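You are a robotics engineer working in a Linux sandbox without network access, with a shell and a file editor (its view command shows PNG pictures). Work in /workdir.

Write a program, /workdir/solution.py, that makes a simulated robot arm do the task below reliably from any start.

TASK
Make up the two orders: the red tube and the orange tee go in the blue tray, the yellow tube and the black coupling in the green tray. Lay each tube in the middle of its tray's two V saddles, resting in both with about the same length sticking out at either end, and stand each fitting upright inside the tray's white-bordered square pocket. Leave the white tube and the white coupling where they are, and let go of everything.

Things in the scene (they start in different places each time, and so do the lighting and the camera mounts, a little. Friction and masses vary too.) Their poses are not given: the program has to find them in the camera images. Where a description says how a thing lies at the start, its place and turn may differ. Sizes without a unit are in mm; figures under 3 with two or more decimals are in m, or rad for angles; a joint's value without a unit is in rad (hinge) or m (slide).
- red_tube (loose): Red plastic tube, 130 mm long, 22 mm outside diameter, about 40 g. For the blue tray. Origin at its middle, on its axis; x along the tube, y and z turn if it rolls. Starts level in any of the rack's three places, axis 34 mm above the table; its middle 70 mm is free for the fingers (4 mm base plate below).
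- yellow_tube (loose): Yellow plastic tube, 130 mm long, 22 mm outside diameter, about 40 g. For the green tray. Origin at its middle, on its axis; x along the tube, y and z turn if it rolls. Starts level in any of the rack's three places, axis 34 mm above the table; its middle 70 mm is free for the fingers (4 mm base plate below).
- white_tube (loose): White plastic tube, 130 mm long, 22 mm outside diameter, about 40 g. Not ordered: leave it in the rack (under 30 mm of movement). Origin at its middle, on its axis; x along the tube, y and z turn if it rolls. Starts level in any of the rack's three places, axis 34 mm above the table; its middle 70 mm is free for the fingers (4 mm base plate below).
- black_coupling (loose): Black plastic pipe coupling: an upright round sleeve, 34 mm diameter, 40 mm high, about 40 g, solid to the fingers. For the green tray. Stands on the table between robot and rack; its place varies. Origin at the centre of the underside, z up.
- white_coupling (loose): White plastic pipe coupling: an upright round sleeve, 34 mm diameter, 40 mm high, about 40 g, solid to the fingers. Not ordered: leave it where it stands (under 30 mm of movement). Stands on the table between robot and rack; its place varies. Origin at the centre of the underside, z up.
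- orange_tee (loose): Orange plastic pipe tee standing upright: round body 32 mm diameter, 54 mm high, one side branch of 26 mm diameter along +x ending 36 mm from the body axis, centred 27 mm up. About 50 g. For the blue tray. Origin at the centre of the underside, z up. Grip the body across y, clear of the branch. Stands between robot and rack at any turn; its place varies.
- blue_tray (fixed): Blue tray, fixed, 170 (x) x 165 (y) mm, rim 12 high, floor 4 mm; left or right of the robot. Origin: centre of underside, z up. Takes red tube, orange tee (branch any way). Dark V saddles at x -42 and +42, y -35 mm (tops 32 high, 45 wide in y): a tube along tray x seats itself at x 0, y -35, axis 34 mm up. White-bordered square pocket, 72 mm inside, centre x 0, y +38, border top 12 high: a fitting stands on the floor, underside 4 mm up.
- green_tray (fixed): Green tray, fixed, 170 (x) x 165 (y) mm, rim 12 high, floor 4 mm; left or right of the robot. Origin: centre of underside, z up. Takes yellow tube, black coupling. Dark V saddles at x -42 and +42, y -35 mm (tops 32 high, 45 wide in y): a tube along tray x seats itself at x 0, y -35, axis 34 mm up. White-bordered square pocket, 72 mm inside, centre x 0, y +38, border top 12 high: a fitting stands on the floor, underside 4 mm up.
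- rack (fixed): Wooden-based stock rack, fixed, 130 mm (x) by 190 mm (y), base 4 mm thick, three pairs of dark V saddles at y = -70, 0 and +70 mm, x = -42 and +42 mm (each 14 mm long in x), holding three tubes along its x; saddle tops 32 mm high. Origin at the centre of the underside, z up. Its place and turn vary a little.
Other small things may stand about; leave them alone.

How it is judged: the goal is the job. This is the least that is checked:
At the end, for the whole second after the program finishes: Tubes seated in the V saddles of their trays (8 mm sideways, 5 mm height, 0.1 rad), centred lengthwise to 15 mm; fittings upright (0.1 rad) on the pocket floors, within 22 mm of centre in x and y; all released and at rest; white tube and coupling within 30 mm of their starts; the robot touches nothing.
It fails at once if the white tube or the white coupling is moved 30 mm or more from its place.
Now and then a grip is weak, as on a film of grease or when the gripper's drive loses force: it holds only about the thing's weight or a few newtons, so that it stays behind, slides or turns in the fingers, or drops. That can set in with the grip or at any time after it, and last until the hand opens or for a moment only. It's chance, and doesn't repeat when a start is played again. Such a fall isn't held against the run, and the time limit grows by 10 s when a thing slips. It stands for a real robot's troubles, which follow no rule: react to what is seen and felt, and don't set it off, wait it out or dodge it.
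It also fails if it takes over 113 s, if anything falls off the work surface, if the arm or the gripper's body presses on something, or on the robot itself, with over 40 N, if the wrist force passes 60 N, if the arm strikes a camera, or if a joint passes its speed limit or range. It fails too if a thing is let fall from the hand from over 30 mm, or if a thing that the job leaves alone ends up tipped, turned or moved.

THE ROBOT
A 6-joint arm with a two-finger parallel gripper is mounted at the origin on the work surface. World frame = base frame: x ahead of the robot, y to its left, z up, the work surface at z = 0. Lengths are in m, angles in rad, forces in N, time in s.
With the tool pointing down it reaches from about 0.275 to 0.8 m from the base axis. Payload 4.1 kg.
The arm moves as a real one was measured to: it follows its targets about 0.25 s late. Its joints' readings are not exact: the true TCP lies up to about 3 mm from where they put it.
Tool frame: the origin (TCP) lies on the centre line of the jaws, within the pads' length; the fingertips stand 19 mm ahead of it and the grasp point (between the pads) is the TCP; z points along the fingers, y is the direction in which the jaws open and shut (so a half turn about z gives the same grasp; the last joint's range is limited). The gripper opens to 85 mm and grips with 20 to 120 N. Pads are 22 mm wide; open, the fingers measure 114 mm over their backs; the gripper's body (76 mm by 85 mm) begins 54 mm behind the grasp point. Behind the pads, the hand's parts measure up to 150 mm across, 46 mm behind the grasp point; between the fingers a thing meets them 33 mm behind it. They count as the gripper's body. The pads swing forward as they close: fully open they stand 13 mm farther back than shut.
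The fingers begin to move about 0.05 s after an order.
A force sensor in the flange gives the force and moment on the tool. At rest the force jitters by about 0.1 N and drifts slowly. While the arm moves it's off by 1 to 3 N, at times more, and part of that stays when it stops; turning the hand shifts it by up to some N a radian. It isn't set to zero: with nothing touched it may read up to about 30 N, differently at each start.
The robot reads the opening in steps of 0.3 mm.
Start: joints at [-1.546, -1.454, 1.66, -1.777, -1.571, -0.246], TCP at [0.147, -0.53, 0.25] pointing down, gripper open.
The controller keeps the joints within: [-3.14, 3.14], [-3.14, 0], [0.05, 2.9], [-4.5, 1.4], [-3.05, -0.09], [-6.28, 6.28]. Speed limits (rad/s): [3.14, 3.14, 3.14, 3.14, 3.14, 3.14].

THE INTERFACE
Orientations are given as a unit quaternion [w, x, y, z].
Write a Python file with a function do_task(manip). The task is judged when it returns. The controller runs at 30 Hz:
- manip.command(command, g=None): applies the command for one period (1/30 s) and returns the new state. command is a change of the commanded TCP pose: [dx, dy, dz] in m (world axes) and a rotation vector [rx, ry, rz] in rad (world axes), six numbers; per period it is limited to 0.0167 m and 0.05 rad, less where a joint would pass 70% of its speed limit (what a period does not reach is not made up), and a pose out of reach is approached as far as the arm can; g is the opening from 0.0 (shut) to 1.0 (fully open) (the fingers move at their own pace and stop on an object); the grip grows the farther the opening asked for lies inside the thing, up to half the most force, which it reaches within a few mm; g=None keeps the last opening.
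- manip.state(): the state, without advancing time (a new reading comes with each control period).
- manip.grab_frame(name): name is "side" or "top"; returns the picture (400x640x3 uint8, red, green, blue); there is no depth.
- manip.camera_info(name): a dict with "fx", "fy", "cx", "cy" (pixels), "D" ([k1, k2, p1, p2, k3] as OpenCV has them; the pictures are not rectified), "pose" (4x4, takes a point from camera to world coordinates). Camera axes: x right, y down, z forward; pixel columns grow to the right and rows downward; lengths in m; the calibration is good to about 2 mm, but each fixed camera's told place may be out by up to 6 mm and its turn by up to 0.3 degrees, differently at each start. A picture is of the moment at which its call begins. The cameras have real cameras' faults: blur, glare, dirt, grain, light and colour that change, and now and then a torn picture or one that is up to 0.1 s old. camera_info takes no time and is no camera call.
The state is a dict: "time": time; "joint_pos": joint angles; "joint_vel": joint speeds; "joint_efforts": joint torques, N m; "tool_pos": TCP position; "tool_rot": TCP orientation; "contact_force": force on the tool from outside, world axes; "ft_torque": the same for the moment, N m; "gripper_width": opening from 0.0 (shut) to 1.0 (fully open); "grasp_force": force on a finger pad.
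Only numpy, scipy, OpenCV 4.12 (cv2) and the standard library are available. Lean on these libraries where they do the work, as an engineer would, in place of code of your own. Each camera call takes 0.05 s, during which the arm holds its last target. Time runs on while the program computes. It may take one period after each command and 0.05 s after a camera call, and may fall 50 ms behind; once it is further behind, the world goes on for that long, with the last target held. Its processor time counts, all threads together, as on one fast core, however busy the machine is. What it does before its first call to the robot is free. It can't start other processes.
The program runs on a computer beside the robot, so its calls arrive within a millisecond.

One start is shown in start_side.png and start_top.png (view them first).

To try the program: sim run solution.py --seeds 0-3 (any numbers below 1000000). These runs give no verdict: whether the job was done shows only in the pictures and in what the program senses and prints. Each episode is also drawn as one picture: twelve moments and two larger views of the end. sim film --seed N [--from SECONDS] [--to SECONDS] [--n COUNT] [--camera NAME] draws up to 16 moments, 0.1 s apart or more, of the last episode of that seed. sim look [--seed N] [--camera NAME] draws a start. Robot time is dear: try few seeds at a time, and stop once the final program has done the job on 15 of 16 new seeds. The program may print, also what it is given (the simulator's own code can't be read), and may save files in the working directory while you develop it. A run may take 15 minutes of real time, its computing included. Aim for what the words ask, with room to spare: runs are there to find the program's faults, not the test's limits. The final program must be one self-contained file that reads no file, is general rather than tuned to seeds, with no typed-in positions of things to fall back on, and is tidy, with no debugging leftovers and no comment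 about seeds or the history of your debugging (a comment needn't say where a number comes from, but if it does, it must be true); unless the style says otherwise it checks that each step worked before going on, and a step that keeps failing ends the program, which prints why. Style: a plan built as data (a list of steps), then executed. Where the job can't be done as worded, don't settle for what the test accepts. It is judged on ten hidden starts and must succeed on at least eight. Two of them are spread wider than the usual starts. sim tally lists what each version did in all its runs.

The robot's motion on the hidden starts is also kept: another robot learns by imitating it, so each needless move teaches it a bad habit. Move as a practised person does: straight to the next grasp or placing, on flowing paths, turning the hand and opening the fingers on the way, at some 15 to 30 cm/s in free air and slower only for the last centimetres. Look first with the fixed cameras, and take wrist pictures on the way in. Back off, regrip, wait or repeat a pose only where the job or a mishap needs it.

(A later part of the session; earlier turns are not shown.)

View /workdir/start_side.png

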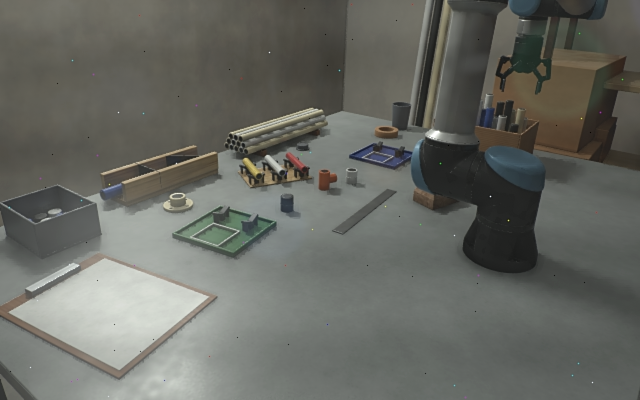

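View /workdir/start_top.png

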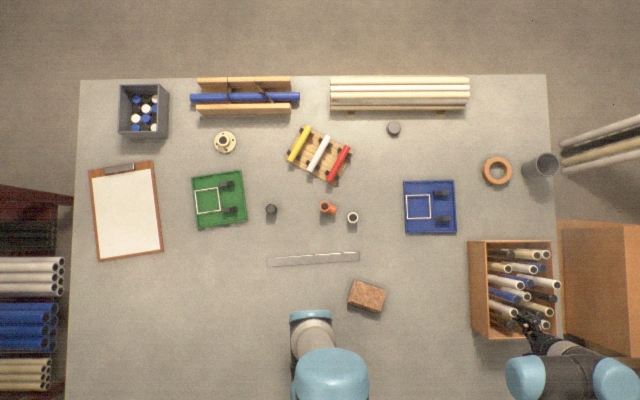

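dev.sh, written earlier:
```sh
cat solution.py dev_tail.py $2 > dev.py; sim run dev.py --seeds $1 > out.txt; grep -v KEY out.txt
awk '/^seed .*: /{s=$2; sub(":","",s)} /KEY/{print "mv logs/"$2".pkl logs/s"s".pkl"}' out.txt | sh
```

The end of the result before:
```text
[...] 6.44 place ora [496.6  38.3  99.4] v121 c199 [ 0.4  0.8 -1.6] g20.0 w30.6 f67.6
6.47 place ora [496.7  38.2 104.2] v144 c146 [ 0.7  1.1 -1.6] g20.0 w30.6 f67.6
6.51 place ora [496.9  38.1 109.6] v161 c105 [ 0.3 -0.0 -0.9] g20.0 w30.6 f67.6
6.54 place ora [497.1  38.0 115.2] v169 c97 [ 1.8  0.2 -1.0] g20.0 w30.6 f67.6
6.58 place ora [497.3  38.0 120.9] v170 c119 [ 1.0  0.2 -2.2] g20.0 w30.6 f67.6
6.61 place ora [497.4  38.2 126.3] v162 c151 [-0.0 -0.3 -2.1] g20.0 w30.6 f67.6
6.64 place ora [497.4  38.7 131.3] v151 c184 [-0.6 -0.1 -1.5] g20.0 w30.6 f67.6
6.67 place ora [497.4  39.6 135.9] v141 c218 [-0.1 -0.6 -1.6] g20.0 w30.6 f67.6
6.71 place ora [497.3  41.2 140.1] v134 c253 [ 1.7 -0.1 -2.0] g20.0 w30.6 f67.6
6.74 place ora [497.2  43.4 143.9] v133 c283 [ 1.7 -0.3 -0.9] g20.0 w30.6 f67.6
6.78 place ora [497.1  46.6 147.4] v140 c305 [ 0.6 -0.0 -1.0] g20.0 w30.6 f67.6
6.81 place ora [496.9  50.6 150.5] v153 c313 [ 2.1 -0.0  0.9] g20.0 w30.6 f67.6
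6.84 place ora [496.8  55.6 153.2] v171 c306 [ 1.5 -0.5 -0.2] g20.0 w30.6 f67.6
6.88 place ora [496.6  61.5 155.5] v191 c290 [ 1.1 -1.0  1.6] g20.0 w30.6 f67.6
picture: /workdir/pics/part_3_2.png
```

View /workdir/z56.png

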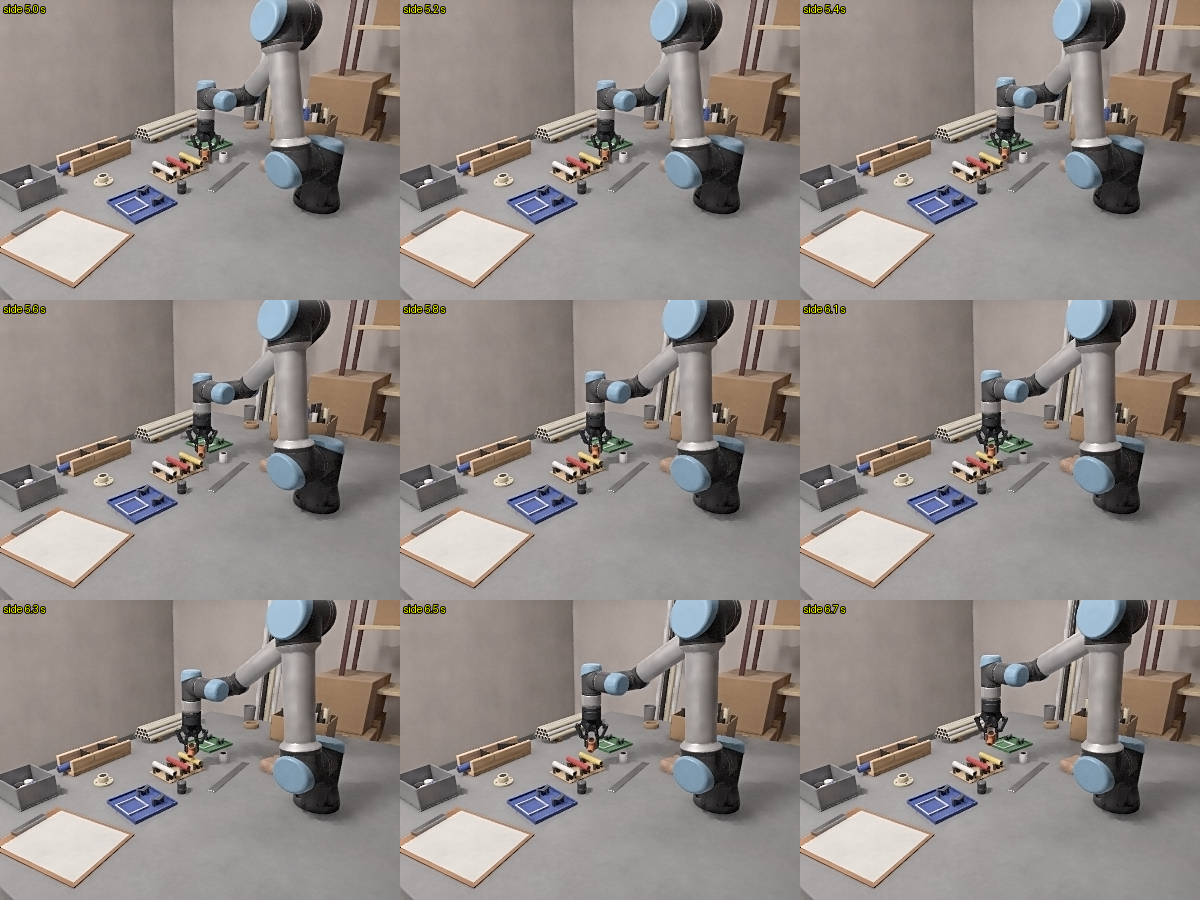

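```bash
cd /workdir; python3 - <<'E'
from ed import *
rep("for headroom in (0.0, 0.03, 0.06):","for headroom in (0.014, 0.04, 0.06):")
rep('''should touch nothing."""
''','''should touch nothing."""
        self.forces = self.forces[-1:]
''')
rep('''into something")
            arm.halt()
''','''into something")
            arm.halt()
            arm.wait(0.3)
''')
between("    lowest = min(thing.to_world(corners)","def top_sign",'''    return raised(thing, views[0].camera, -hovering(thing, scene))


def hovering(thing, scene):
    """How far a fitted pose is off the table or floor that it seems to rest on; 0 if it lies on something else."""
    corners = thing.to_world(np.vstack([piece[1] for piece in MODELS[thing.kind][0]]))
    lowest = corners[:, 2].min()
    foot = corners[corners[:, 2] < lowest + 0.003].mean(axis=0)
    on_plate = any((np.abs(other.to_local(foot)[:2]) < MODELS[other.kind][0][0][1].max(axis=0)[:2]).all()
                   for other in scene if other.kind in ("tray", "rack"))
    return lowest - FLOOR * on_plate if lowest < 2 * FLOOR else 0.0


''')
between("    options = [(rise, Step(\"drag\"","    return choose(options",'''    options = [(0, Step("drag", thing.name, np.r_[thing.pos[:2], RIM + 0.002 + FINGERTIP],
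                        frame(sign * thing.axis * (1, 1, 0)) * HAND_DOWN, width + 0.020, width, result))
               for sign in (1, -1)]
''')
rep("    return choose(options, points, winding)[1]\n","""    gap, step = choose(options, points, winding)
    if gap < 0:
        raise StepFailed(f"no room for the fingers around the {thing.name}")
    return step
""")
rep("SEAT = np","RIM = 0.012                                 # top of a tray's rim and pocket border\nSEAT = np")
E
cat > pc.py <<'E'
from tp import *
from multiprocessing import Pool
from scipy.spatial import cKDTree
R=V.Rotation
def f(s):
    j=V.Job(M(pickle.load(open(f'data/s{s}.pkl','rb'))));pos,rot=j.arm.pos,j.arm.rot;o=[];jaws=.085;vm=0
    for st in j.plan()[:-1]:
        pl=st.action=='place';pts=j.obstacles(st.name) if pl else j.obstacles();rv=(st.rot*rot.inv()).as_rotvec()
        out=V.hand_corners(max(jaws,st.opening))
        if pl: out=np.vstack([V.hand_corners(st.width),st.rot.apply(st.result.to_world(V.SAMPLES[st.result.kind][::5])-st.pos,inverse=True)])
        P=V.pace(V.arch(pos,rot,st.pos,rv,out,V.terrain(pts+(.014*V.Z if pl else 0)),.041 if pl else .02),np.linalg.norm(rv),[(.032,.05)] if pl else [(.02,.09)])
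        vm=max(vm,np.linalg.norm(np.diff(P[:,:3],axis=0),axis=1).max())
        P=np.vstack([P[:1],P[:1],P]+[P[-1:]]*10);a=P[0].copy();b=a.copy();tree=cKDTree(j.obstacles(st.name));d=1;dw=1;wt=cKDTree(np.vstack([j.scene[n].to_world(V.SAMPLES[n[6:]]) for n in('white_tube','white_coupling')]))
        for u in P:
            a+=(u-a)*.22;b+=(a-b)*.5;w=b[:3]+(R.from_rotvec(b[3]*rv)*rot).apply(out);dw=min(dw,wt.query(w)[0].min())
            if min(np.linalg.norm(b[:2]-pos[:2]),np.linalg.norm(b[:2]-st.pos[:2]))>.004:d=min(d,tree.query(w)[0].min())
        o.append((d,dw,vm));pos,rot,jaws=st.pos,st.rot,st.opening
        if pl:j.scene[st.name]=st.result
    return o
r=np.array(Pool(4).map(f,range(72)))*1e3;print('least gap per step',r[...,0].min(0).round(),'to white',r[...,1].min(0).round(),'max step',r[...,2].max())
E
python3 pc.py; sh dev.sh 56-56 hook4.py;  cp logs/s56.pkl logs/e56.pkl
```

```bash
cd /workdir; wc -l solution.py; awk 'length>120{print FILENAME": "FNR}' solution.py; sed -n 1,520p solution.py | cut -c1-125 | sed -n '1,30p;150,520p'
```

```bash
cd /workdir; sed -n '/^# -* motion/,$p' solution.py
```

```text
least gap per step [20. 23. 20. 25. 17. 19. 18. 25.] to white [ 1. 14.  8. 14. 16. 25. 15. 18.] max step 10.471830480567602
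seed 56: ran (48.85 s, 3.78 s of it while the program computed)
  peaks (forces smoothed over 0.04 s; joint_speed as a share of its limit): {'wrist_N': 38.84, 'joint_speed': 0.5}
  printed:
    5.0 pick orange_tee dF [-1.2  0.2  6.8] grip 59 w 30.6 bias [0. 0. 0.]
    8.0 place orange_tee dF [-7.2 -1.8 17.7] grip 16 w 31.5 dz -0.3 gmin 15
    10.8 pick red_tube dF [-4.2  4.5  8.8] grip 27 w 21.0 bias [-1.3  4.9  0. ]
    13.6 place red_tube dF [-1.3 -0.3  1.2] grip 0 w 31.9 dz -3.8 gmin 17
    place red_tube: it was not felt to touch down
       relocate red_tube [525.6 126.5  11.5] axis [99.5  9.9  0.8] off [ -1.3 -61.3 -22.5]
       relocate red_tube [525.5 126.3  11.6] axis [99.5  9.9  1. ] off [ -1.4 -61.5 -22.4]
    15.2 recover red_tube dF [-2.6 -0.   0.5] grip 0 w 42.0 bias [-1.3  4.9  0. ]
    19.5 pick red_tube dF [-6.   0.9 14.5] grip 50 w 17.2 bias [-1.3  4.9  0. ]
    20.7 pick red_tube dF [ 1.6 -9.7 -1.8] grip 0 w 31.9 bias [-1.3  4.9  0. ]
    22.0 pick red_tube dF [-13.8  10.   29.3] grip 14 w 36.0 bias [-1.3  4.9  0. ]
    pick red_tube: the hand bumped into something
       relocate red_tube [528.8 101.7  11.7] axis [98.1 19.2  1.2] off [ -0.7 -86.3 -22.3]
       relocate red_tube [528.8 101.5  11.8] axis [98.1 19.3  1.2] off [ -0.7 -86.5 -22.2]
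       relocate black_coupling [453.4  69.3  20. ] axis [  0.   0. 100.] off [-101.3  345.1   -4. ]
    26.1 recover red_tube dF [-2.2 -0.7 -1.7] grip 0 w 56.1 bias [-1.3  4.9  0. ]
    30.4 pick red_tube dF [-2.4 -0.8  6.9] grip 58 w 19.7 bias [-1.3  4.9  0. ]
    33.3 place red_tube dF [-3.9 -3.4 10.8] grip 18 w 21.0 dz 0.9 gmin 17
    36.3 pick black_coupling dF [-5.6  0.9 12.4] grip 59 w 32.5 bias [-1.3  4.9  0. ]
    40.1 place black_coupling dF [-7.8  5.5 19.4] grip 17 w 33.4 dz -0.4 gmin 15
    42.9 pick yellow_tube dF [-1.2 -5.1  7.8] grip 14 w 21.3 bias [-1.3  4.9  0. ]
    46.0 place yellow_tube dF [-2.9 -0.2  7.7] grip 18 w 21.3 dz 0.2 gmin 19
       confirm red_tube [1.0, 1.0] [ 0.7 -0.4  0. ] yaw -0.00
       confirm yellow_tube [0.0, 1.0] [ 0.7 -1.   0. ] yaw 0.01
       confirm orange_tee [1.0, 1.0] [ 1.4 -4.2  0. ] yaw -0.03
       confirm black_coupling [1.0, 1.0] [-1.4  0.3  0. ] yaw 0.00
    47.0 inspect orders dF [ 1.7 -1.4 -0.2] grip 0 w 42.0 bias [-1.3  4.9  0. ]
    Both orders are made up.
seed 56 drawn, picture: /workdir/pics/film_91_56.png
1 run
```

```text
1407 solution.py
solution.py: 536
solution.py: 1209
"""Make up two orders of plumbing parts: a tube and a fitting for each of two trays.

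Solid models of the things are fitted to both fixed cameras' pictures, a plan is
built as a list of steps, and each step is carried out and checked in turn.
Lengths are in m, angles in rad, forces in N and times in s.
"""
from collections import Counter
from dataclasses import dataclass, replace
from itertools import permutations, product

import cv2
import numpy as np
from scipy.ndimage import gaussian_filter1d
from scipy.optimize import least_squares
from scipy.spatial import ConvexHull, KDTree
from scipy.spatial.transform import Rotation

cv2.setNumThreads(1)

ORDERS = {"red_tube": "blue_tray", "orange_tee": "blue_tray",
          "yellow_tube": "green_tray", "black_coupling": "green_tray"}

TUBE_RADIUS, TUBE_LENGTH = 0.011, 0.130
FLOOR = 0.004                               # tray floor and rack base
RIM = 0.012                                 # top of a tray's rim and pocket border
SEAT = np.array([0.0, -0.035, 0.034])       # a seated tube's middle, in its tray
POCKET = np.array([0.0, 0.038, FLOOR])      # middle of the pocket's floor
RACK_PLACES = (-0.070, 0.0, 0.070)
DIAMETER = {"tube": 0.022, "coupling": 0.034, "tee": 0.032}
HEIGHT = {"coupling": 0.040, "tee": 0.054}
HUES = {"red": (358, 13, 0.30), "orange": (20, 11, 0.30), "yellow": (54, 15, 0.20),
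        "green": (128, 40, 0.10), "blue": (228, 25, 0.16)}


class Camera:
    def __init__(self, info):
        self.matrix = np.array([[info["fx"], 0, info["cx"]], [0, info["fy"], info["cy"]], [0, 0, 1]])
        self.distortion = np.array(info["D"], float)
        self.told_pose = np.array(info["pose"], float)
        self.correct(np.zeros(6))

    def correct(self, twist):
        """Take the mount to be shifted and turned by twist from its told pose."""
        self.pos = self.told_pose[:3, 3] + twist[:3]
        inverse = (Rotation.from_rotvec(twist[3:]) * Rotation.from_matrix(self.told_pose[:3, :3])).inv()
        self.rvec, self.tvec = inverse.as_rotvec(), -inverse.apply(self.pos)

    def project(self, points):
        points = np.ascontiguousarray(points, float)
        pixels = cv2.projectPoints(points.reshape(-1, 3), self.rvec, self.tvec, self.matrix, self.distortion)[0]
        return pixels.reshape(points.shape[:-1] + (2,))

    def birds_eye(self, image, height):
        """Resample a picture on GRID, in the level plane at the given height."""
        rot = cv2.Rodrigues(self.rvec)[0]
        cell_to_ray = np.column_stack([CELL * rot[:, 1], CELL * rot[:, 0],
                                       rot @ [*GRID[0, 0], height] + self.tvec])
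        maps = cv2.initUndistortRectifyMap(self.matrix, self.distortion, np.linalg.inv(cell_to_ray),
                                           np.eye(3), GRID.shape[1::-1], cv2.CV_32FC1)
        return cv2.remap(image, *maps, cv2.INTER_LINEAR)


def arm_mask(camera, tcp):
    """The pixels that the arm hides when its tool points down at tcp."""
    upper_arm, forearm, wrist_offset, wrist_length, tool_length = 0.425, 0.392, 0.133, 0.100, 0.254
    ahead, left = turn(heading(tcp) - np.arcsin(wrist_offset / np.hypot(*tcp[:2]))).apply([X, Y])
    shoulder, wrist3 = 0.1625 * Z, tcp + tool_length * Z
    wrist2 = wrist3 - wrist_length * ahead
    wrist1 = wrist2 - wrist_offset * left
    span = np.linalg.norm(wrist1 - shoulder)
    rise = (np.arcsin((wrist1 - shoulder)[2] / span)
            + np.arccos(min(1, (upper_arm ** 2 + span ** 2 - forearm ** 2) / (2 * upper_arm * span))))
    elbow = shoulder + upper_arm * (np.cos(rise) * ahead + np.sin(rise) * Z)
    links = [(tcp + 0.02 * Z, wrist3 + 0.03 * Z, 0.050), (tcp + 0.05 * Z, tcp + 0.07 * Z, 0.068),
             (wrist3, wrist2 - 0.03 * ahead, 0.050), (wrist2, wrist1 - 0.03 * left, 0.050),
             (wrist1, elbow, 0.050), (elbow - 0.02 * left, elbow + 0.16 * left, 0.075),
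             (elbow + 0.138 * left, shoulder + 0.138 * left, 0.062),
             (shoulder, shoulder + 0.16 * left, 0.078), (0 * Z, shoulder, 0.080)]
    mask = np.zeros(PICTURE_SHAPE, np.uint8)
    for start, end, radius in links:
        centres = np.linspace(start, end, 14)
        depths = (centres - camera.pos) @ camera.told_pose[:3, 2]
        for (u, v), depth in zip(camera.project(centres), depths):
            cv2.circle(mask, (round(u), round(v)), round(camera.matrix[0, 0] * radius / depth), 1, -1)
    return mask


class View:
    """One camera's picture, cleaned and balanced so that the table is grey."""

    def __init__(self, camera, frames, tcp, earlier=None):
        self.camera, self.earlier = camera, earlier
        self.unhidden = 1 - arm_mask(camera, tcp)
        self.bare = None                    # where no loose thing or arm shows; set by the survey
        balanced = []
        for frame in frames:
            table = np.median(camera.birds_eye(frame, 0.0)[::4, ::4][IN_REACH[::4, ::4]], axis=0)
            balanced.append(cv2.transform(frame.astype(np.float32), np.diag(1 / np.maximum(table, 1))))
        a, b, c = balanced                  # the median of three drops a torn picture
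        self.rgb = np.maximum(np.minimum(a, b), np.minimum(np.maximum(a, b), c))
        self.hue, self.saturation, self.value = cv2.split(
            cv2.cvtColor(cv2.GaussianBlur(self.rgb, (0, 0), 0.7), cv2.COLOR_RGB2HSV))
        self.chroma = self.saturation * self.value
        coarse = cv2.medianBlur(cv2.convertScaleAbs(self.value[::2, ::2], alpha=100), 21)
        self.shade = self.value / np.maximum(cv2.resize(coarse, self.value.shape[::-1]), 5) * 100

    def likeness(self, colour):
        """How much each pixel looks like the colour, from 0 to 1."""
        if colour in HUES:
            hue, tolerance, full = HUES[colour]
            off = np.abs(self.hue - hue)
            off = np.minimum(off, 360 - off) / tolerance
            return np.clip(2.5 - 2 * off, 0, 1) * np.clip(1.5 * self.chroma / full - 0.5, 0, 1)
        dark = np.clip(1 - self.shade, 0, 1)
        if self.earlier is not None:        # on a tray, black shows mainly as colour gone missing
            dark = np.maximum(dark, np.clip(self.earlier.saturation - 2 * self.saturation, 0, 0.5))
        return dark * np.clip(2 - self.chroma / 0.12, 0, 1)


# --------------------------------------------------------------- model fitting

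# Brightness counts less than colour, which glare and shade disturb less.
FEATURES = np.array([[0.2, 0.2, 0.2], [1, -1, 0], [0, 1, -1]]).T
EDGE_BLUR = 0.75                            # pixels
# Degrees of freedom, as indices into (x, y, z, turn about x, about y, about z).
SLIDE, PLANAR, SHIFT, LEVEL, FREE = (0, 1), (0, 1, 5), (0, 1, 2), (0, 1, 2, 5), (0, 1, 2, 3, 4, 5)


def hull(pixels):
    return pixels[cv2.convexHull(pixels.astype(np.float32), returnPoints=False)[:, 0]]


def outlines(camera, thing, solid):
    """The labelled polygons as which a solid of the thing appears."""
    eye = thing.to_local(camera.pos)
    pieces = [piece for piece in solid if piece[2] is None or (eye - piece[1][0]) @ piece[2] > 0]
    pixels = camera.project(thing.to_world(np.vstack([piece[1] for piece in pieces])))
    ends = np.cumsum([len(piece[1]) for piece in pieces])
    return [((thing.name, piece[0]), hull(own)) for piece, own in zip(pieces, np.split(pixels, ends))]


def shadows(camera, thing):
    """The labelled polygons as which the thing's shadow appears, if the light is known."""
    if thing.shadow is None:
        return []
    bodies = [thing.to_world(corners) for label, corners, _ in MODELS[thing.kind][0] if label == "body"]
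    return [("shadow", hull(camera.project(body + body[:, 2:] * (thing.shadow - Z)))) for body in bodies]


def silhouette(view, things, margin=0):
    mask = np.zeros(view.value.shape, np.uint8)
    for thing in things:
        for solid in MODELS[thing.kind]:
            for _, polygon in outlines(view.camera, thing, solid):
                cv2.fillConvexPoly(mask, np.round(polygon * 16).astype(np.int32), 1, shift=4)
    return cv2.dilate(mask, cv2.getStructuringElement(cv2.MORPH_ELLIPSE, (2 * margin + 1,) * 2))


def exposure(view, thing):
    """The share of a thing that the arm does not hide."""
    return cv2.mean(view.unhidden, silhouette(view, [thing]))[0]


def paint(layers, polygons, pixels):
    """Lay soft-edged polygons over layers, a dict of each label's share of each pixel."""
    for label, polygon in polygons:
        edges = np.roll(polygon, -1, axis=0) - polygon
        normals = edges[:, ::-1] * (1, -1) / (np.hypot(*edges.T)[:, None] + 1e-9)
        outside = (normals @ pixels - (normals * polygon).sum(axis=1)[:, None]).max(axis=0)
        clear = 0.5 + 0.5 * np.tanh(outside / EDGE_BLUR)
        layers = {key: share * clear for key, share in layers.items()}
        layers[label] = layers.get(label, 0) + 1 - clear
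    return layers


class Patch:
    """The pixels around some poses of one thing, and what else is known to show in them."""

    def __init__(self, view, poses, scene, margin=3):
        self.camera, thing = view.camera, poses[0]
        found = cv2.findNonZero(silhouette(view, poses, margin) * view.unhidden)
        spots = np.zeros((1, 2), int) if found is None else found[:, 0]
        self.pixels = np.ascontiguousarray(spots.T, float)
        self.features = view.rgb[spots[:, 1], spots[:, 0]] @ FEATURES
        behind, before = [], []
        for other in scene:
            for index, solid in enumerate(MODELS[other.kind] if other.name != thing.name else []):
                polygons = [(label, p) for label, p in outlines(self.camera, other, solid)
                            if (p.max(axis=0) > spots.min(axis=0)).all() and (p.min(axis=0) < spots.max(axis=0)).all()]
                depth = self.depth(other, index)
                (behind if depth >= self.depth(thing, 0) else before).append((depth, polygons))
        ones = np.ones(len(spots))
        u, v = (spots - spots.mean(axis=0)).T / 10
        layers = {"table": ones, "u": u, "v": v}
        polygons = [p for _, ps in sorted(behind, key=lambda item: -item[0]) for p in ps]
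        self.known_ground = view.earlier is not None
        if self.known_ground:               # the first picture shows the fixed things better than their models
            bare = view.earlier.bare[spots[:, 1], spots[:, 0]]
            layers = paint(layers, [p for p in polygons if p[0][0].endswith(("tray", "rack"))], self.pixels)
            layers.update(enumerate((view.earlier.rgb[spots[:, 1], spots[:, 0]] @ FEATURES).T * bare), bare=bare)
            polygons = [p for p in polygons if not p[0][0].endswith(("tray", "rack"))]
        self.backdrop = paint(layers, polygons, self.pixels)
        self.visible = paint({"open": ones}, [p for _, ps in before for p in ps], self.pixels)["open"]

    def depth(self, thing, index):
        """Drawing order: plates lie under everything and tubes lie over their saddles."""
        if index == 0 and thing.kind in ("tray", "rack"):
            return np.inf
        middle = thing.to_world(MODELS[thing.kind][index][0][1].mean(axis=0))
        return np.linalg.norm(middle - self.camera.pos) - (0.045 if thing.kind == "tube" else 0)

    def residual(self, thing):
        """What the model leaves unexplained when each of its labels takes its best colour."""
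        layers = self.backdrop
        if thing is not None:
            shade = shadows(self.camera, thing)
            if self.known_ground:
                light = 0.8 + 0.2 * paint({"lit": 1}, shade, self.pixels)["lit"]
                layers, shade = {label: share * light for label, share in layers.items()}, []
            layers = paint(layers, shade + [polygon for solid in MODELS[thing.kind]
                                            for polygon in outlines(self.camera, thing, solid)], self.pixels)
        shares = np.array(list(layers.values())) * self.visible
        seen = self.features * self.visible[:, None]
        normal = shares @ shares.T + 1e-3 * np.eye(len(shares))
        colours = np.linalg.solve(normal, shares @ seen)
        if self.known_ground and thing is not None and thing.colour == "black":
            # Black has no tint, so no part of the model may stand in for a tray.
            grey = [isinstance(label, tuple) and label[0] == thing.name for label in layers]
            colours[:, 1:] = np.linalg.solve(normal + 200 * np.diag(grey), shares @ seen[:, 1:])
        error = shares.T @ colours - seen
        return (error / (1 + (error ** 2).sum(axis=1, keepdims=True) / 0.15 ** 2) ** 0.25).ravel()

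    def cost(self, thing):
        return np.sum(self.residual(thing) ** 2) + 0.02

    def explained(self, thing):
        """The share of the patch's unexplained detail that the thing accounts for."""
        return max(0.0, 1 - self.cost(thing) / self.cost(None))


def fit(views, thing, scene, freedoms, margin=3):
    """Refine a pose, in the given degrees of freedom, to explain the views best."""
    patches = [Patch(view, [thing], scene, margin) for view in views]
    basis = np.diag([0.003] * 3 + [0.1] * 3)[list(freedoms)]
    noises = [np.sqrt(patch.cost(thing) / len(patch.features)) for patch in patches]

    def residual(x):
        moved = thing.moved(x @ basis)
        return np.concatenate([patch.residual(moved) / noise for patch, noise in zip(patches, noises)] + [0.2 * x])

    return thing.moved(least_squares(residual, np.zeros(len(basis)), ftol=1e-3, max_nfev=12).x @ basis)


def likeliest(views, poses, scene, margin=3):
    """Of several poses of one thing, the one that explains the views best."""
    patches = [Patch(view, poses, scene, margin) for view in views]
    return min(poses, key=lambda pose: np.prod([patch.cost(pose) for patch in patches]))


# -------------------------------------------------------------- finding things

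def peaks(score, count, spacing=0.03):
    """Grid cells of the highest separate maxima of a bird's-eye map."""
    score = np.where(IN_REACH, score, -9).astype(np.float32)
    cells = []
    for _ in range(count):
        column, row = cv2.minMaxLoc(score)[3]
        cells.append((row, column))
        cv2.circle(score, (column, row), round(spacing / CELL), -9, -1)
    return cells


def footprint_filter(kind, rot):
    """A kernel giving the mean inside a thing's footprint less the mean just around it."""
    pieces = [rot.apply(corners)[:, 1::-1] / CELL for label, corners, _ in MODELS[kind][0] if label == "body"]
    half = int(max(np.abs(piece).max() for piece in pieces)) + 5
    inside = np.zeros((2 * half + 1,) * 2, np.uint8)
    for piece in pieces:
        cv2.fillConvexPoly(inside, cv2.convexHull(np.round((piece + half) * 16).astype(np.int32)), 1, shift=4)
    around = cv2.dilate(inside, np.ones((7, 7), np.uint8)) - inside
    return (inside / inside.sum() - around / around.sum()).astype(np.float32)


def standing_out(side, colour, height):
    """For each cell of GRID, how much a fitting-sized blob there stands out in the side view."""
    likeness = side.likeness(colour) ** 2 * side.unhidden
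    distance = np.linalg.norm(GRID - side.camera.pos[:2], axis=-1)
    size = side.camera.matrix[0, 0] * DIAMETER["coupling"] / np.hypot(distance, side.camera.pos[2])
    score = 0
    for width in range(7, 24, 4):
        blob = 1.3 * cv2.blur(likeness, (width, width + 2)) - cv2.blur(likeness, (2 * width + 1,) * 2)
        score = score + side.camera.birds_eye(blob, height) * np.maximum(1 - np.abs(size - width) / 4, 0)
    return np.maximum(score, 0) + 0.05


def search(top, name, height, yaws, count=1, weight=1.0):
    """The best matches, from above, of a thing's colour and footprint, as (score, thing)."""
    colour, kind = name.split("_")
    ground = top.camera.birds_eye(top.likeness(colour) * top.unhidden, height)
    rots = [turn(yaw) for yaw in yaws]
    scores = np.array([cv2.filter2D(ground, -1, footprint_filter(kind, rot)) for rot in rots])
    best = scores.max(axis=0) * weight
    return [(best[cell], Thing(name, np.array([*GRID[cell], height]), rots[scores[:, cell[0], cell[1]].argmax()]))
            for cell in peaks(best, count)]


def covered(thing, half_size):
    """The cells of GRID within a rectangle about a thing."""
    local = (GRID - thing.pos[:2]) @ turn(thing.yaw).as_matrix()[:2, :2]
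    return (np.abs(local[..., 0]) < half_size[0]) & (np.abs(local[..., 1]) < half_size[1])


def require(score, least, name):
    if score < least:
        raise StepFailed(f"cannot see the {name} (match {score:.2f})")


def find_tray(top, name):
    (score, tray), = search(top, name, 0.010, np.arange(0, np.pi / 2, np.pi / 18))
    require(score, 0.15, name)
    turns = [tray.moved(np.array([0, 0, -0.010, 0, 0, k * np.pi / 2])) for k in range(4)]
    return fit([top], likeliest([top], turns, []), [], PLANAR)


def find_stock(top):
    """The rack and its three tubes."""
    tubes, yaws, near = [], np.arange(-np.pi / 2, np.pi / 2, np.pi / 18), np.abs(GRID[..., 1]) < CLEAR_HALF_WIDTH
    for name in ("red_tube", "yellow_tube"):
        (score, tube), = search(top, name, SEAT[2], yaws, weight=near)
        require(score, 0.08, name)
        tubes.append(fit([top], tube, [], PLANAR))
        yaws, near = [tubes[0].yaw], covered(tubes[0], (0.03, 0.15))
    red, yellow = tubes
    rot = turn(red.yaw + wrap(yellow.yaw - red.yaw, np.pi) / 2)
    middle, across = (red.pos + yellow.pos) / 2, rot.apply(Y) * RACK_PLACES[2]
    if np.linalg.norm(red.pos - yellow.pos) > 1.5 * RACK_PLACES[2]:
        layouts = [(middle, middle)]
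    else:
        layouts = [(middle + 0.5 * side * across, middle + 1.5 * side * across) for side in (-1, 1)]
    layouts = [(Thing("rack", centre * (1, 1, 0), rot), Thing("white_tube", spare, rot)) for centre, spare in layouts]
    wood = top.rgb[..., 0] - top.rgb[..., 2]
    rack, white = max(layouts, key=lambda layout: cv2.mean(wood, silhouette(top, layout[:1]))[0])
    rack = fit([top], rack, [red, yellow, white], PLANAR)
    return [rack] + [fit([top], tube, [rack], PLANAR) for tube in (red, yellow, white)]


def align_side(side, things):
    """Turn the side camera so that the things, as found from above, fall on their colours."""
    reach, total = 12, 0
    for thing in things:
        mask = silhouette(side, [thing])
        u, v, width, height = cv2.boundingRect(mask)
        if width:
            area = np.pad(side.likeness(thing.colour), reach)[v:v + height + 2 * reach, u:u + width + 2 * reach]
            shape = mask[v:v + height, u:u + width].astype(np.float32)
            total = total + cv2.matchTemplate(area, shape / shape.sum(), cv2.TM_CCORR)
    du, dv = (np.array(cv2.minMaxLoc(total)[3]) - reach) / side.camera.matrix[0, 0]
    side.camera.correct(np.r_[0, 0, 0, side.camera.told_pose[:3, :3] @ (dv, -du, 0)])


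def find_white_coupling(top, allowed):
    """It shows from above as a dark bore in a ring that is brighter than the table around."""
    ground = top.camera.birds_eye(top.value - top.chroma, HEIGHT["coupling"])
    radius = np.hypot(*np.mgrid[-12:13, -12:13]) * CELL

    def mean(inner, outer):
        ring = ((radius >= inner) & (radius < outer)).astype(np.float32)
        return cv2.filter2D(ground, -1, ring / ring.sum())

    bore, rim, around = mean(0, 0.009), mean(0.013, 0.017), mean(0.022, 0.034)
    table = top.camera.birds_eye(top.value / np.maximum(top.shade, 1e-3), HEIGHT["coupling"])
    tint = cv2.blur(top.camera.birds_eye(top.chroma, HEIGHT["coupling"]), (15, 15))
    score = (rim - bore + rim - around) / np.maximum(table, 0.3) - 2 * tint
    cell, = peaks(score * allowed, 1)
    require(score[cell], 0.1, "white_coupling")
    return Thing("white_coupling", np.array([*GRID[cell], HEIGHT["coupling"] / 2]), turn(0))


def find_light(top, fittings, scene):
    """The way shadows fall, judged from those of standing fittings."""
    options = [turn(k * np.pi / 10).apply(length * X) for k in range(20) for length in (0.3, 0.75)]
    costs = 0
    for fitting in fittings:
        patch = Patch(top, [fitting], scene, margin=7)
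        costs += np.array([patch.cost(replace(fitting, shadow=shadow)) for shadow in options])
    return options[np.argmin(costs)]


def spun(tee):
    """A tee in twelve turns about the middle of its footprint."""
    middle = tee.to_world(0.010 * X)
    rots = [turn(k * np.pi / 6) * tee.rot for k in range(12)]
    return [replace(tee, pos=middle - rot.apply(0.010 * X), rot=rot) for rot in rots]


def along_sight(thing, camera):
    """A thing at a row of places nearer to and farther from a camera."""
    away = turn(heading(thing.pos - camera.pos)).apply(X)
    return [replace(thing, pos=thing.pos + step * away) for step in np.arange(-0.020, 0.036, 0.004)]
```

```text
# ---------------------------------------------------------------------- motion

PERIOD = 1 / 30
FULL_OPENING = 0.085
SPEED, ACCELERATION, TURN_RATE = 0.27, 0.8, 1.15
GRIP_STIFFNESS = 45000.0                    # most pad force per m of opening asked for
BUMP = 15.0                                 # a change in force that means a collision
LEAD = 0.11                                 # targets run this far ahead, to offset part of the arm's lag


def terrain(points):
    """A bird's-eye map of the height that must be cleared, with a margin all round."""
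    heights = np.zeros(GRID.shape[:2], np.float32)
    np.maximum.at(heights, cells(points), points[:, 2])
    return cv2.dilate(heights, np.ones((9, 9), np.uint8)) + 0.012


def cells(points):
    index = np.round((points[..., :2] - GRID[0, 0]) / CELL).astype(int).clip(0, np.array(GRID.shape[:2]) - 1)
    return index[..., 0], index[..., 1]


def bend(start, corner, end):
    u = np.linspace(0, 1, 30)[1:, None]
    return (1 - u) ** 2 * np.array(start) + 2 * u * (1 - u) * np.array(corner) + u ** 2 * np.array(end)


def arch(start, rot, end, rotvec, outline, heights, descent):
    """A path that rises, sweeps across while turning by rotvec, and comes straight down on end.

    An end that is in free air is left or reached level. The outline, in the tool
    frame, stays above the heights on the way across.
    Gives rows of (x, y, z, share of the turn).
    """
    span = max(np.linalg.norm((end - start)[:2]), 1e-4)
    corner, bulge = min(0.5, 0.10 / span), min(0.035, 0.4 * span)

    def turned(shares):
        return shares ** 2 * (3 - 2 * shares)

    def least_height(shares):
        matrices = (Rotation.from_rotvec(turned(shares)[:, None] * rotvec) * rot).as_matrix()
        offsets = outline @ matrices.transpose(0, 2, 1)
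        places = (start + shares[:, None] * (end - start))[:, None] + offsets
        return (heights[cells(places)] - offsets[..., 2]).max(axis=1)

    free_air = least_height(np.linspace(0, 1, 30)).max() + 0.02
    low = np.maximum(least_height(np.array([0.0, 1.0])), (start[2], end[2] + descent))
    for _ in range(6):
        first = np.array([0, low[0] + bulge] if start[2] < free_air else [0.3, low[0]])
        last = np.array([1, low[1] + bulge] if end[2] < free_air else [0.7, low[1]])
        leave, arrive = first + corner * (last - first), last - corner * (last - first)
        profile = np.vstack([bend((0, low[0]), first, leave), np.linspace(leave, arrive, 30)[1:],
                             bend(arrive, last, (1, low[1]))])
        lack = np.maximum(least_height(profile[:, 0]) - profile[:, 1], 0)
        if lack.max() < 0.002:
            break
        low += lack[profile[:, 0] < 0.6].max(), lack[profile[:, 0] > 0.4].max()
    shares, z = np.vstack([np.linspace((0, start[2]), (0, low[0]), 15), profile,
                           np.linspace(profile[-1], (1, end[2]), 40)]).T
    return np.column_stack([start[:2] + shares[:, None] * (end - start)[:2], z, turned(shares)])


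def pace(path, angle, slow_zones=()):
    """Resample a path at the control rate. slow_zones are (distance before the end, speed)."""
    scaled = path * (1, 1, 1, angle * SPEED / TURN_RATE)
    keep = np.r_[True, np.linalg.norm(np.diff(scaled, axis=0), axis=1) > 1e-6]
    if keep.sum() < 3:
        return path[-1:]
    path, moves = path[keep], np.diff(scaled[keep], axis=0)
    lengths = np.maximum(np.linalg.norm(moves[:, :3], axis=1), np.abs(moves[:, 3]))
    along = np.r_[0, np.cumsum(lengths)]
    curvature = np.linalg.norm(np.diff(moves / lengths[:, None], axis=0), axis=1) * 2 / (lengths[1:] + lengths[:-1])
    speeds = np.r_[0, np.clip(np.sqrt(ACCELERATION / (curvature + 1e-9)), 0.08, SPEED), 0]
    for distance, speed in slow_zones:
        speeds = np.where(along[-1] - along <= distance, np.minimum(speeds, speed), speeds)
    speeds = np.sqrt((speeds ** 2 + 2 * ACCELERATION * np.abs(along - along[:, None])).min(axis=1))
    times = np.r_[0, np.cumsum(2 * lengths / (speeds[1:] + speeds[:-1]))]
    ticks = np.arange(-2 * PERIOD, times[-1] + 3 * PERIOD, PERIOD)
    samples = gaussian_filter1d([np.interp(ticks, times, column) for column in path.T], 1.2, mode="nearest").T
    return np.vstack([samples + LEAD * np.gradient(samples, PERIOD, axis=0), path[-1]])


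class Arm:
    """The arm, its target pose and its sense of touch."""

    def __init__(self, manip):
        self.manip = manip
        self.state = manip.state()
        self.bias = np.zeros(3)             # the arm's own reading of a place, less the cameras'
        self.pos, self.rot = self.tcp, self.tool_rot
        self.jaws = FULL_OPENING
        self.forces = []

    @property
    def tcp(self):
        return self.state["tool_pos"] - self.bias

    @property
    def tool_rot(self):
        return Rotation.from_quat(np.roll(self.state["tool_rot"], -1))

    @property
    def opening(self):
        return self.state["gripper_width"] * FULL_OPENING

    @property
    def jolt(self):
        """The change in force over the last moments, which leaves out the sensor's drift."""
        return self.forces[-1] - np.median(self.forces[-12:-3] or self.forces, axis=0)

    def tick(self, pos=None, rot=None):
        """Run one control period toward the given target, or hold the present one."""
        shift = np.zeros(3) if pos is None else pos - self.pos
        spin = np.zeros(3) if rot is None else (rot * self.rot.inv()).as_rotvec()
        shift /= max(1, np.linalg.norm(shift) / 0.016)
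        spin /= max(1, np.linalg.norm(spin) / 0.049)
        self.state = self.manip.command(np.r_[shift, spin], float(np.clip(self.jaws / FULL_OPENING, 0, 1)))
        self.pos, self.rot = self.pos + shift, Rotation.from_rotvec(spin) * self.rot
        self.forces = self.forces[-11:] + [np.array(self.state["contact_force"])]

    def wait(self, seconds, until=lambda: False):
        """Hold still until the condition is met, for at most so long; tells whether it was."""
        for _ in range(round(seconds / PERIOD)):
            if until():
                return True
            self.tick()
        return until()

    def follow(self, path, rotvec=np.zeros(3), slow_zones=()):
        """Move along a path, yielding after each period so that the caller can watch."""
        rot = self.rot
        for row in pace(path, np.linalg.norm(rotvec), slow_zones):
            self.tick(row[:3], Rotation.from_rotvec(row[3] * rotvec) * rot)
            yield

    def straight(self, pos, speed=SPEED):
        return self.follow(np.linspace([*self.pos, 0], [*pos, 0], 30), slow_zones=[(np.inf, speed)])

    def sweep(self, pos, rot, outline, points, descent=0.0, slow_zones=()):
        rotvec = (rot * self.rot.inv()).as_rotvec()
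        path = arch(self.pos, self.rot, pos, rotvec, outline, terrain(points), descent)
        return self.follow(path, rotvec, slow_zones)

    def halt(self):
        """Take back the motion that the lagging arm has not made yet."""
        self.tick(self.tcp + 0.001 * Z)

    def guarded(self, motion):
        """Carry out a motion in which the hand should touch nothing."""
        self.forces = self.forces[-1:]
        for _ in motion:
            if np.linalg.norm(self.jolt) > BUMP:
                self.halt()
                raise StepFailed("the hand bumped into something")

    def arrive(self):
        """Let the arm catch up with its target, and make up what the controller has cut short."""
        pos, rot = self.pos, self.rot

        def there():
            return np.linalg.norm(self.tcp - pos) < 0.002 and (self.tool_rot * rot.inv()).magnitude() < 0.03

        if not self.wait(0.5, there):
            self.pos, self.rot = self.tcp, self.tool_rot
            for _ in range(10):
                self.tick(pos, rot)
            if not self.wait(0.5, there):
                self.pos, self.rot = self.tcp, self.tool_rot
                raise StepFailed("the arm does not reach its target")

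    def centre(self, width, learn):
        """Ease the jaws up to a thing that cannot slide, moving over if one finger meets it first.

        With learn, the offset is put down to calibration and allowed for from then on.
        """
        across = self.rot.apply(Y) * (1, 1, 0)
        self.jaws = min(self.jaws, width + 0.020)
        for _ in range(45):
            if self.opening < width + 0.003:
                break
            self.jaws = max(self.jaws - 0.0015, width)
            self.tick()
            push = self.jolt @ across
            if abs(push) > 1.5 and self.state["grasp_force"] > 0.3 and self.opening > width + 0.002:
                shift = np.sign(push) * across * (self.opening - width) / 2
                self.jaws = self.opening
                self.tick(self.pos + shift)
                self.wait(0.17)
                self.forces = self.forces[:1]
                if learn:
                    self.bias, self.pos = self.bias + shift, self.pos - shift

    def grip(self, width):
        """Close on a thing of the given width, until the fingers press hard or stop."""
        self.jaws, openings = width - 0.012, []

        def closed():
            openings.append(self.opening)
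            return self.state["grasp_force"] > 40 or (len(openings) > 5 and openings[-4] - openings[-1] < 0.0005)

        self.wait(1.0, closed)

    def ease_grip(self):
        """Lighten the grip by a step, so that the thing yields in the fingers when it touches down."""
        force = self.state["grasp_force"]
        if force > 50 and self.jaws < self.opening - 0.001:
            self.jaws = self.opening + 0.0008
        elif force > 19 and self.jaws >= self.opening - 0.001:
            self.jaws += (force - 12) / GRIP_STIFFNESS

    def empty(self, width):
        return self.opening < width - 0.0105

    def release(self, opening):
        halfway = (self.opening + opening) / 2
        self.jaws = opening
        if not self.wait(1.0, lambda: self.opening >= min(halfway, opening - 0.002)):
            raise StepFailed("the fingers do not open")


# --------------------------------------------------------------------- the job

LOOK_HEIGHT = 0.14                          # of the TCP while the cameras look
MAX_FAILURES = 4                            # per thing


class Job:
    """Keeps track of the scene and carries out the steps of a plan."""

    def __init__(self, manip):
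        self.manip, self.arm = manip, Arm(manip)
        self.cameras = {name: Camera(manip.camera_info(name)) for name in ("top", "side")}
        self.first_views = [None, None]
        self.first_views = self.look()
        self.scene = survey(*self.first_views)
        self.clutter = find_clutter(self.first_views[0], self.scene)
        self.doubtful = set()               # things whose pose has to be seen again
        self.strayed = set()                # things that were found somewhere unforeseen
        self.toppled = set()                # fittings that were found lying
        self.top_guess = X                  # where a lying fitting's top points, unless that can be seen

    def look(self):
        frames = [[self.manip.grab_frame(name) for name in self.cameras] for _ in range(3)]
        return [View(camera, own, self.arm.tcp, earlier)
                for camera, own, earlier in zip(self.cameras.values(), zip(*frames), self.first_views)]

    def obstacles(self, *without):
        return obstacles(self.scene, self.clutter, without)

    def outstanding(self):
        return [name for name, tray in ORDERS.items() if not delivered(self.scene[name], self.scene[tray])]

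    def plan(self):
        joints = self.arm.state["joint_pos"]
        return make_plan(self.outstanding(), self.strayed, self.scene, self.clutter, self.arm.pos, joints[0] - joints[5])

    def reach(self, step):
        """Bring the open hand down around a thing, setting the fingers once they are clear."""
        arm, start = self.arm, self.arm.tcp
        slow_zone = (0.035, 0.03) if step.name in self.strayed else (0.02, 0.09)

        def motion():
            outline = hand_corners(max(arm.jaws, step.opening))
            for _ in arm.sweep(step.pos, step.rot, outline, self.obstacles(), 0.02, [slow_zone]):
                if np.linalg.norm((arm.tcp - start)[:2]) > 0.01 or np.linalg.norm((arm.tcp - step.pos)[:2]) < 0.02:
                    arm.jaws = step.opening
                yield

        arm.guarded(motion())
        arm.arrive()

    def pick(self, step):
        self.reach(step)
        for _ in range(2):
            if self.scene[step.name].kind == "tube":
                self.arm.centre(step.width, learn=step.name not in self.strayed)
            self.arm.grip(step.width)
            if abs(self.arm.opening - step.width) > 0.0055:
                raise StepFailed(f"the fingers closed to {self.arm.opening * 1000:.0f} mm, not {step.width * 1000:.0f}")
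            if self.arm.state["grasp_force"] > 15:
                return
            print(f"the grip on the {step.name} is not firm")
            self.arm.release(step.opening)
        raise StepFailed("the fingers get no firm hold")

    def drag(self, step):
        self.pick(step)
        shift = step.result.pos - self.scene[step.name].pos
        for _ in self.arm.straight(step.pos + shift + 0.002 * Z, 0.06):
            pass
        self.arm.wait(0.2)
        self.arm.release(step.opening)
        self.scene[step.name] = step.result

    def carry(self, step, headroom):
        """Take the held thing to its place, feeling all the way; tells how the move ended."""
        arm, start = self.arm, self.arm.tcp
        held = step.rot.apply(step.result.to_world(SAMPLES[step.result.kind][::5]) - step.pos, inverse=True)
        # The last stretch is upright and slow, since a thing that has slid in the fingers lands early.
        motion = arm.sweep(step.pos - 0.004 * Z, step.rot, np.vstack([hand_corners(step.width), held]),
                           self.obstacles(step.name) + headroom * Z, 0.045,
                           [(0.036, 0.025 if step.name in self.strayed else 0.05), (0.007, 0.012)])
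        for period, _ in enumerate(motion):
            off = arm.tcp - step.pos
            aside = np.linalg.norm(off[:2]) if arm.pos[2] < arm.tcp[2] else np.inf
            if arm.empty(step.width):
                return "lost"
            if aside < 0.06 and period % 5 == 0:
                arm.ease_grip()
            if aside < 0.012 and arm.jolt[2] > np.interp(off[2], (0.005, 0.025), (3, 9)):
                return "touched"
            if np.linalg.norm(arm.tcp - start) > 0.03 and np.linalg.norm(arm.jolt) > BUMP:
                return "bumped"
        return "arrived"

    def place(self, step):
        """Carry the held thing over, lower it until it touches, and let go."""
        arm = self.arm
        self.top_guess = step.pos - arm.tcp if standing(step.result) else step.result.axis
        for headroom in (0.014, 0.04, 0.06):
            outcome = self.carry(step, headroom)
            if outcome != "bumped":
                break
            print(f"the {step.name} bumped into something")
            arm.halt()
            arm.wait(0.3)
        off = arm.tcp - step.pos
        self.scene[step.name] = replace(step.result, pos=step.result.pos + off * (1, 1, 0))
        if outcome == "lost":
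            raise StepFailed("it slipped out of the fingers")
        arm.jaws = step.opening
        arm.halt()
        arm.release(step.opening)
        if outcome != "touched":
            raise StepFailed("it was not felt to touch down")
        if off[2] > 0.006:
            raise StepFailed(f"it touched down {off[2] * 1000:.0f} mm early")
        if step.name in self.toppled:
            self.doubtful.add(step.name)

    def inspect(self, step):
        """Withdraw the hand and see that every ordered thing is in its place."""
        shapes = [[silhouette(view, [self.scene[name]]) for view in self.first_views] for name in ORDERS]
        self.withdraw(lambda masks: sum(min(cv2.mean(mask, shape)[0] for mask, shape in zip(masks, pair)) > 0.15
                                        for pair in shapes))
        self.review()
        if self.outstanding():
            raise StepFailed("out of place: " + ", ".join(self.outstanding()))

    def withdraw(self, hindrance):
        """Raise the hand and move it aside as far as pays. hindrance rates the cameras' arm masks."""
        arm = self.arm
        spots = [np.r_[arm.pos[:2], LOOK_HEIGHT]]
        spots += [turn(bearing).apply((radius, 0, LOOK_HEIGHT))
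                  for radius in (0.38, 0.48, 0.58) for bearing in np.arange(-0.6, 1.3, 0.15)]
        best, least = None, np.inf
        for spot in sorted(spots, key=lambda spot: np.linalg.norm(spot - arm.pos)):
            way = np.linalg.norm(spot - arm.pos)
            if way >= least:
                break
            cost = way + hindrance([arm_mask(camera, spot) for camera in self.cameras.values()])
            if cost < least:
                best, least = spot, cost
        if np.linalg.norm(best - arm.pos) > 0.01:
            upright = turn(heading(arm.rot.apply(X))) * HAND_DOWN
            if (upright * arm.rot.inv()).magnitude() > 0.1:
                arm.guarded(arm.straight(spots[0]))
            arm.guarded(arm.sweep(best, upright, hand_corners(arm.jaws), self.obstacles()))
            arm.arrive()

    def uncover(self, place):
        """Take the arm out of the cameras' view of a place and its surroundings."""
        around = place + np.array(list(product((-0.06, -0.02, 0.02, 0.06), (-0.09, -0.03, 0.03, 0.09), [0])))
        pixels = [camera.project(around).astype(int).clip(0, np.array(PICTURE_SHAPE[::-1]) - 1).T
                  for camera in self.cameras.values()]
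        self.withdraw(lambda masks: sum(weight * mask[v, u].mean()
                                        for weight, mask, (u, v) in zip((3, 1), masks, pixels)))

    def review(self):
        """Look at the loose things and correct what is believed about them."""
        views, scene, missing = self.look(), self.scene, []
        for name, thing in scene.items():
            if thing.kind not in DIAMETER:
                continue
            if name in self.doubtful:
                missing.append(name)
            elif name not in ORDERS:
                if exposure(views[0], thing) > 0.9:
                    scene[name] = fit(views, thing, scene.values(), SLIDE, margin=5)
            elif any(exposure(view, thing) > 0.7 for view in views):
                seen = confirm(views, thing, scene.values())
                if seen is None or not (delivered(seen, scene[ORDERS[name]]) or unmoved(seen, thing)):
                    missing.append(name)
        self.doubtful.update(missing)
        for name in missing:
            views = self.find_again(name, views)

    def find_again(self, name, views):
        """Take a clear look at a thing until it is seen to lie still; gives the latest views."""
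        for attempt in range(5):
            before, viewpoint = self.scene[name], self.arm.pos
            self.uncover(before.pos)
            if attempt or self.arm.pos is not viewpoint:
                views = self.look()
            thing = self.scene[name] = relocate(views, before, self.scene.values())
            if standing(thing) or np.linalg.norm(thing.pos - before.pos) < 0.003:
                break
        if thing.kind != "tube":
            if not standing(thing):
                self.toppled.add(name)
            guess = thing.axis @ (Z if abs(thing.axis[2]) > 0.7 else self.top_guess)
            sign = top_sign(views, thing) if name in self.toppled or thing.kind == "tee" else 0
            if (sign or guess) < 0:
                self.scene[name] = replace(thing, rot=thing.rot * Rotation.from_rotvec(np.pi * X))
        self.doubtful.discard(name)
        self.strayed.add(name)
        return views

    def recover(self, step):
        """After a failed step, get the hand clear and see how things now lie."""
        if self.arm.state["grasp_force"] > 0.5:
            self.arm.release(min(self.arm.opening + 0.02, FULL_OPENING))
        if step.name in ORDERS:
            self.doubtful.add(step.name)
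            self.uncover(self.scene[step.name].pos)
        self.review()


def execute(job, plan):
    """Carry out the steps in turn. A failed step is followed by a recovery and a new plan."""
    actions = {"pick": job.pick, "place": job.place, "drag": job.drag, "inspect": job.inspect, "recover": job.recover}
    failures = Counter()
    while plan:
        step = plan.pop(0)
        try:
            actions[step.action](step)
            if step.action == "recover":
                plan = job.plan()
        except StepFailed as failure:
            print(f"{step.action} {step.name}: {failure}")
            failures[step.name] += 1
            if failures[step.name] >= MAX_FAILURES:
                raise StepFailed(f"{step.action} {step.name} keeps failing: {failure}") from failure
            plan = [Step("recover", step.name)]


def do_task(manip):
    try:
        job = Job(manip)
        execute(job, job.plan())
        print("Both orders are made up.")
    except StepFailed as failure:
        print(f"Stopped: {failure}")
```

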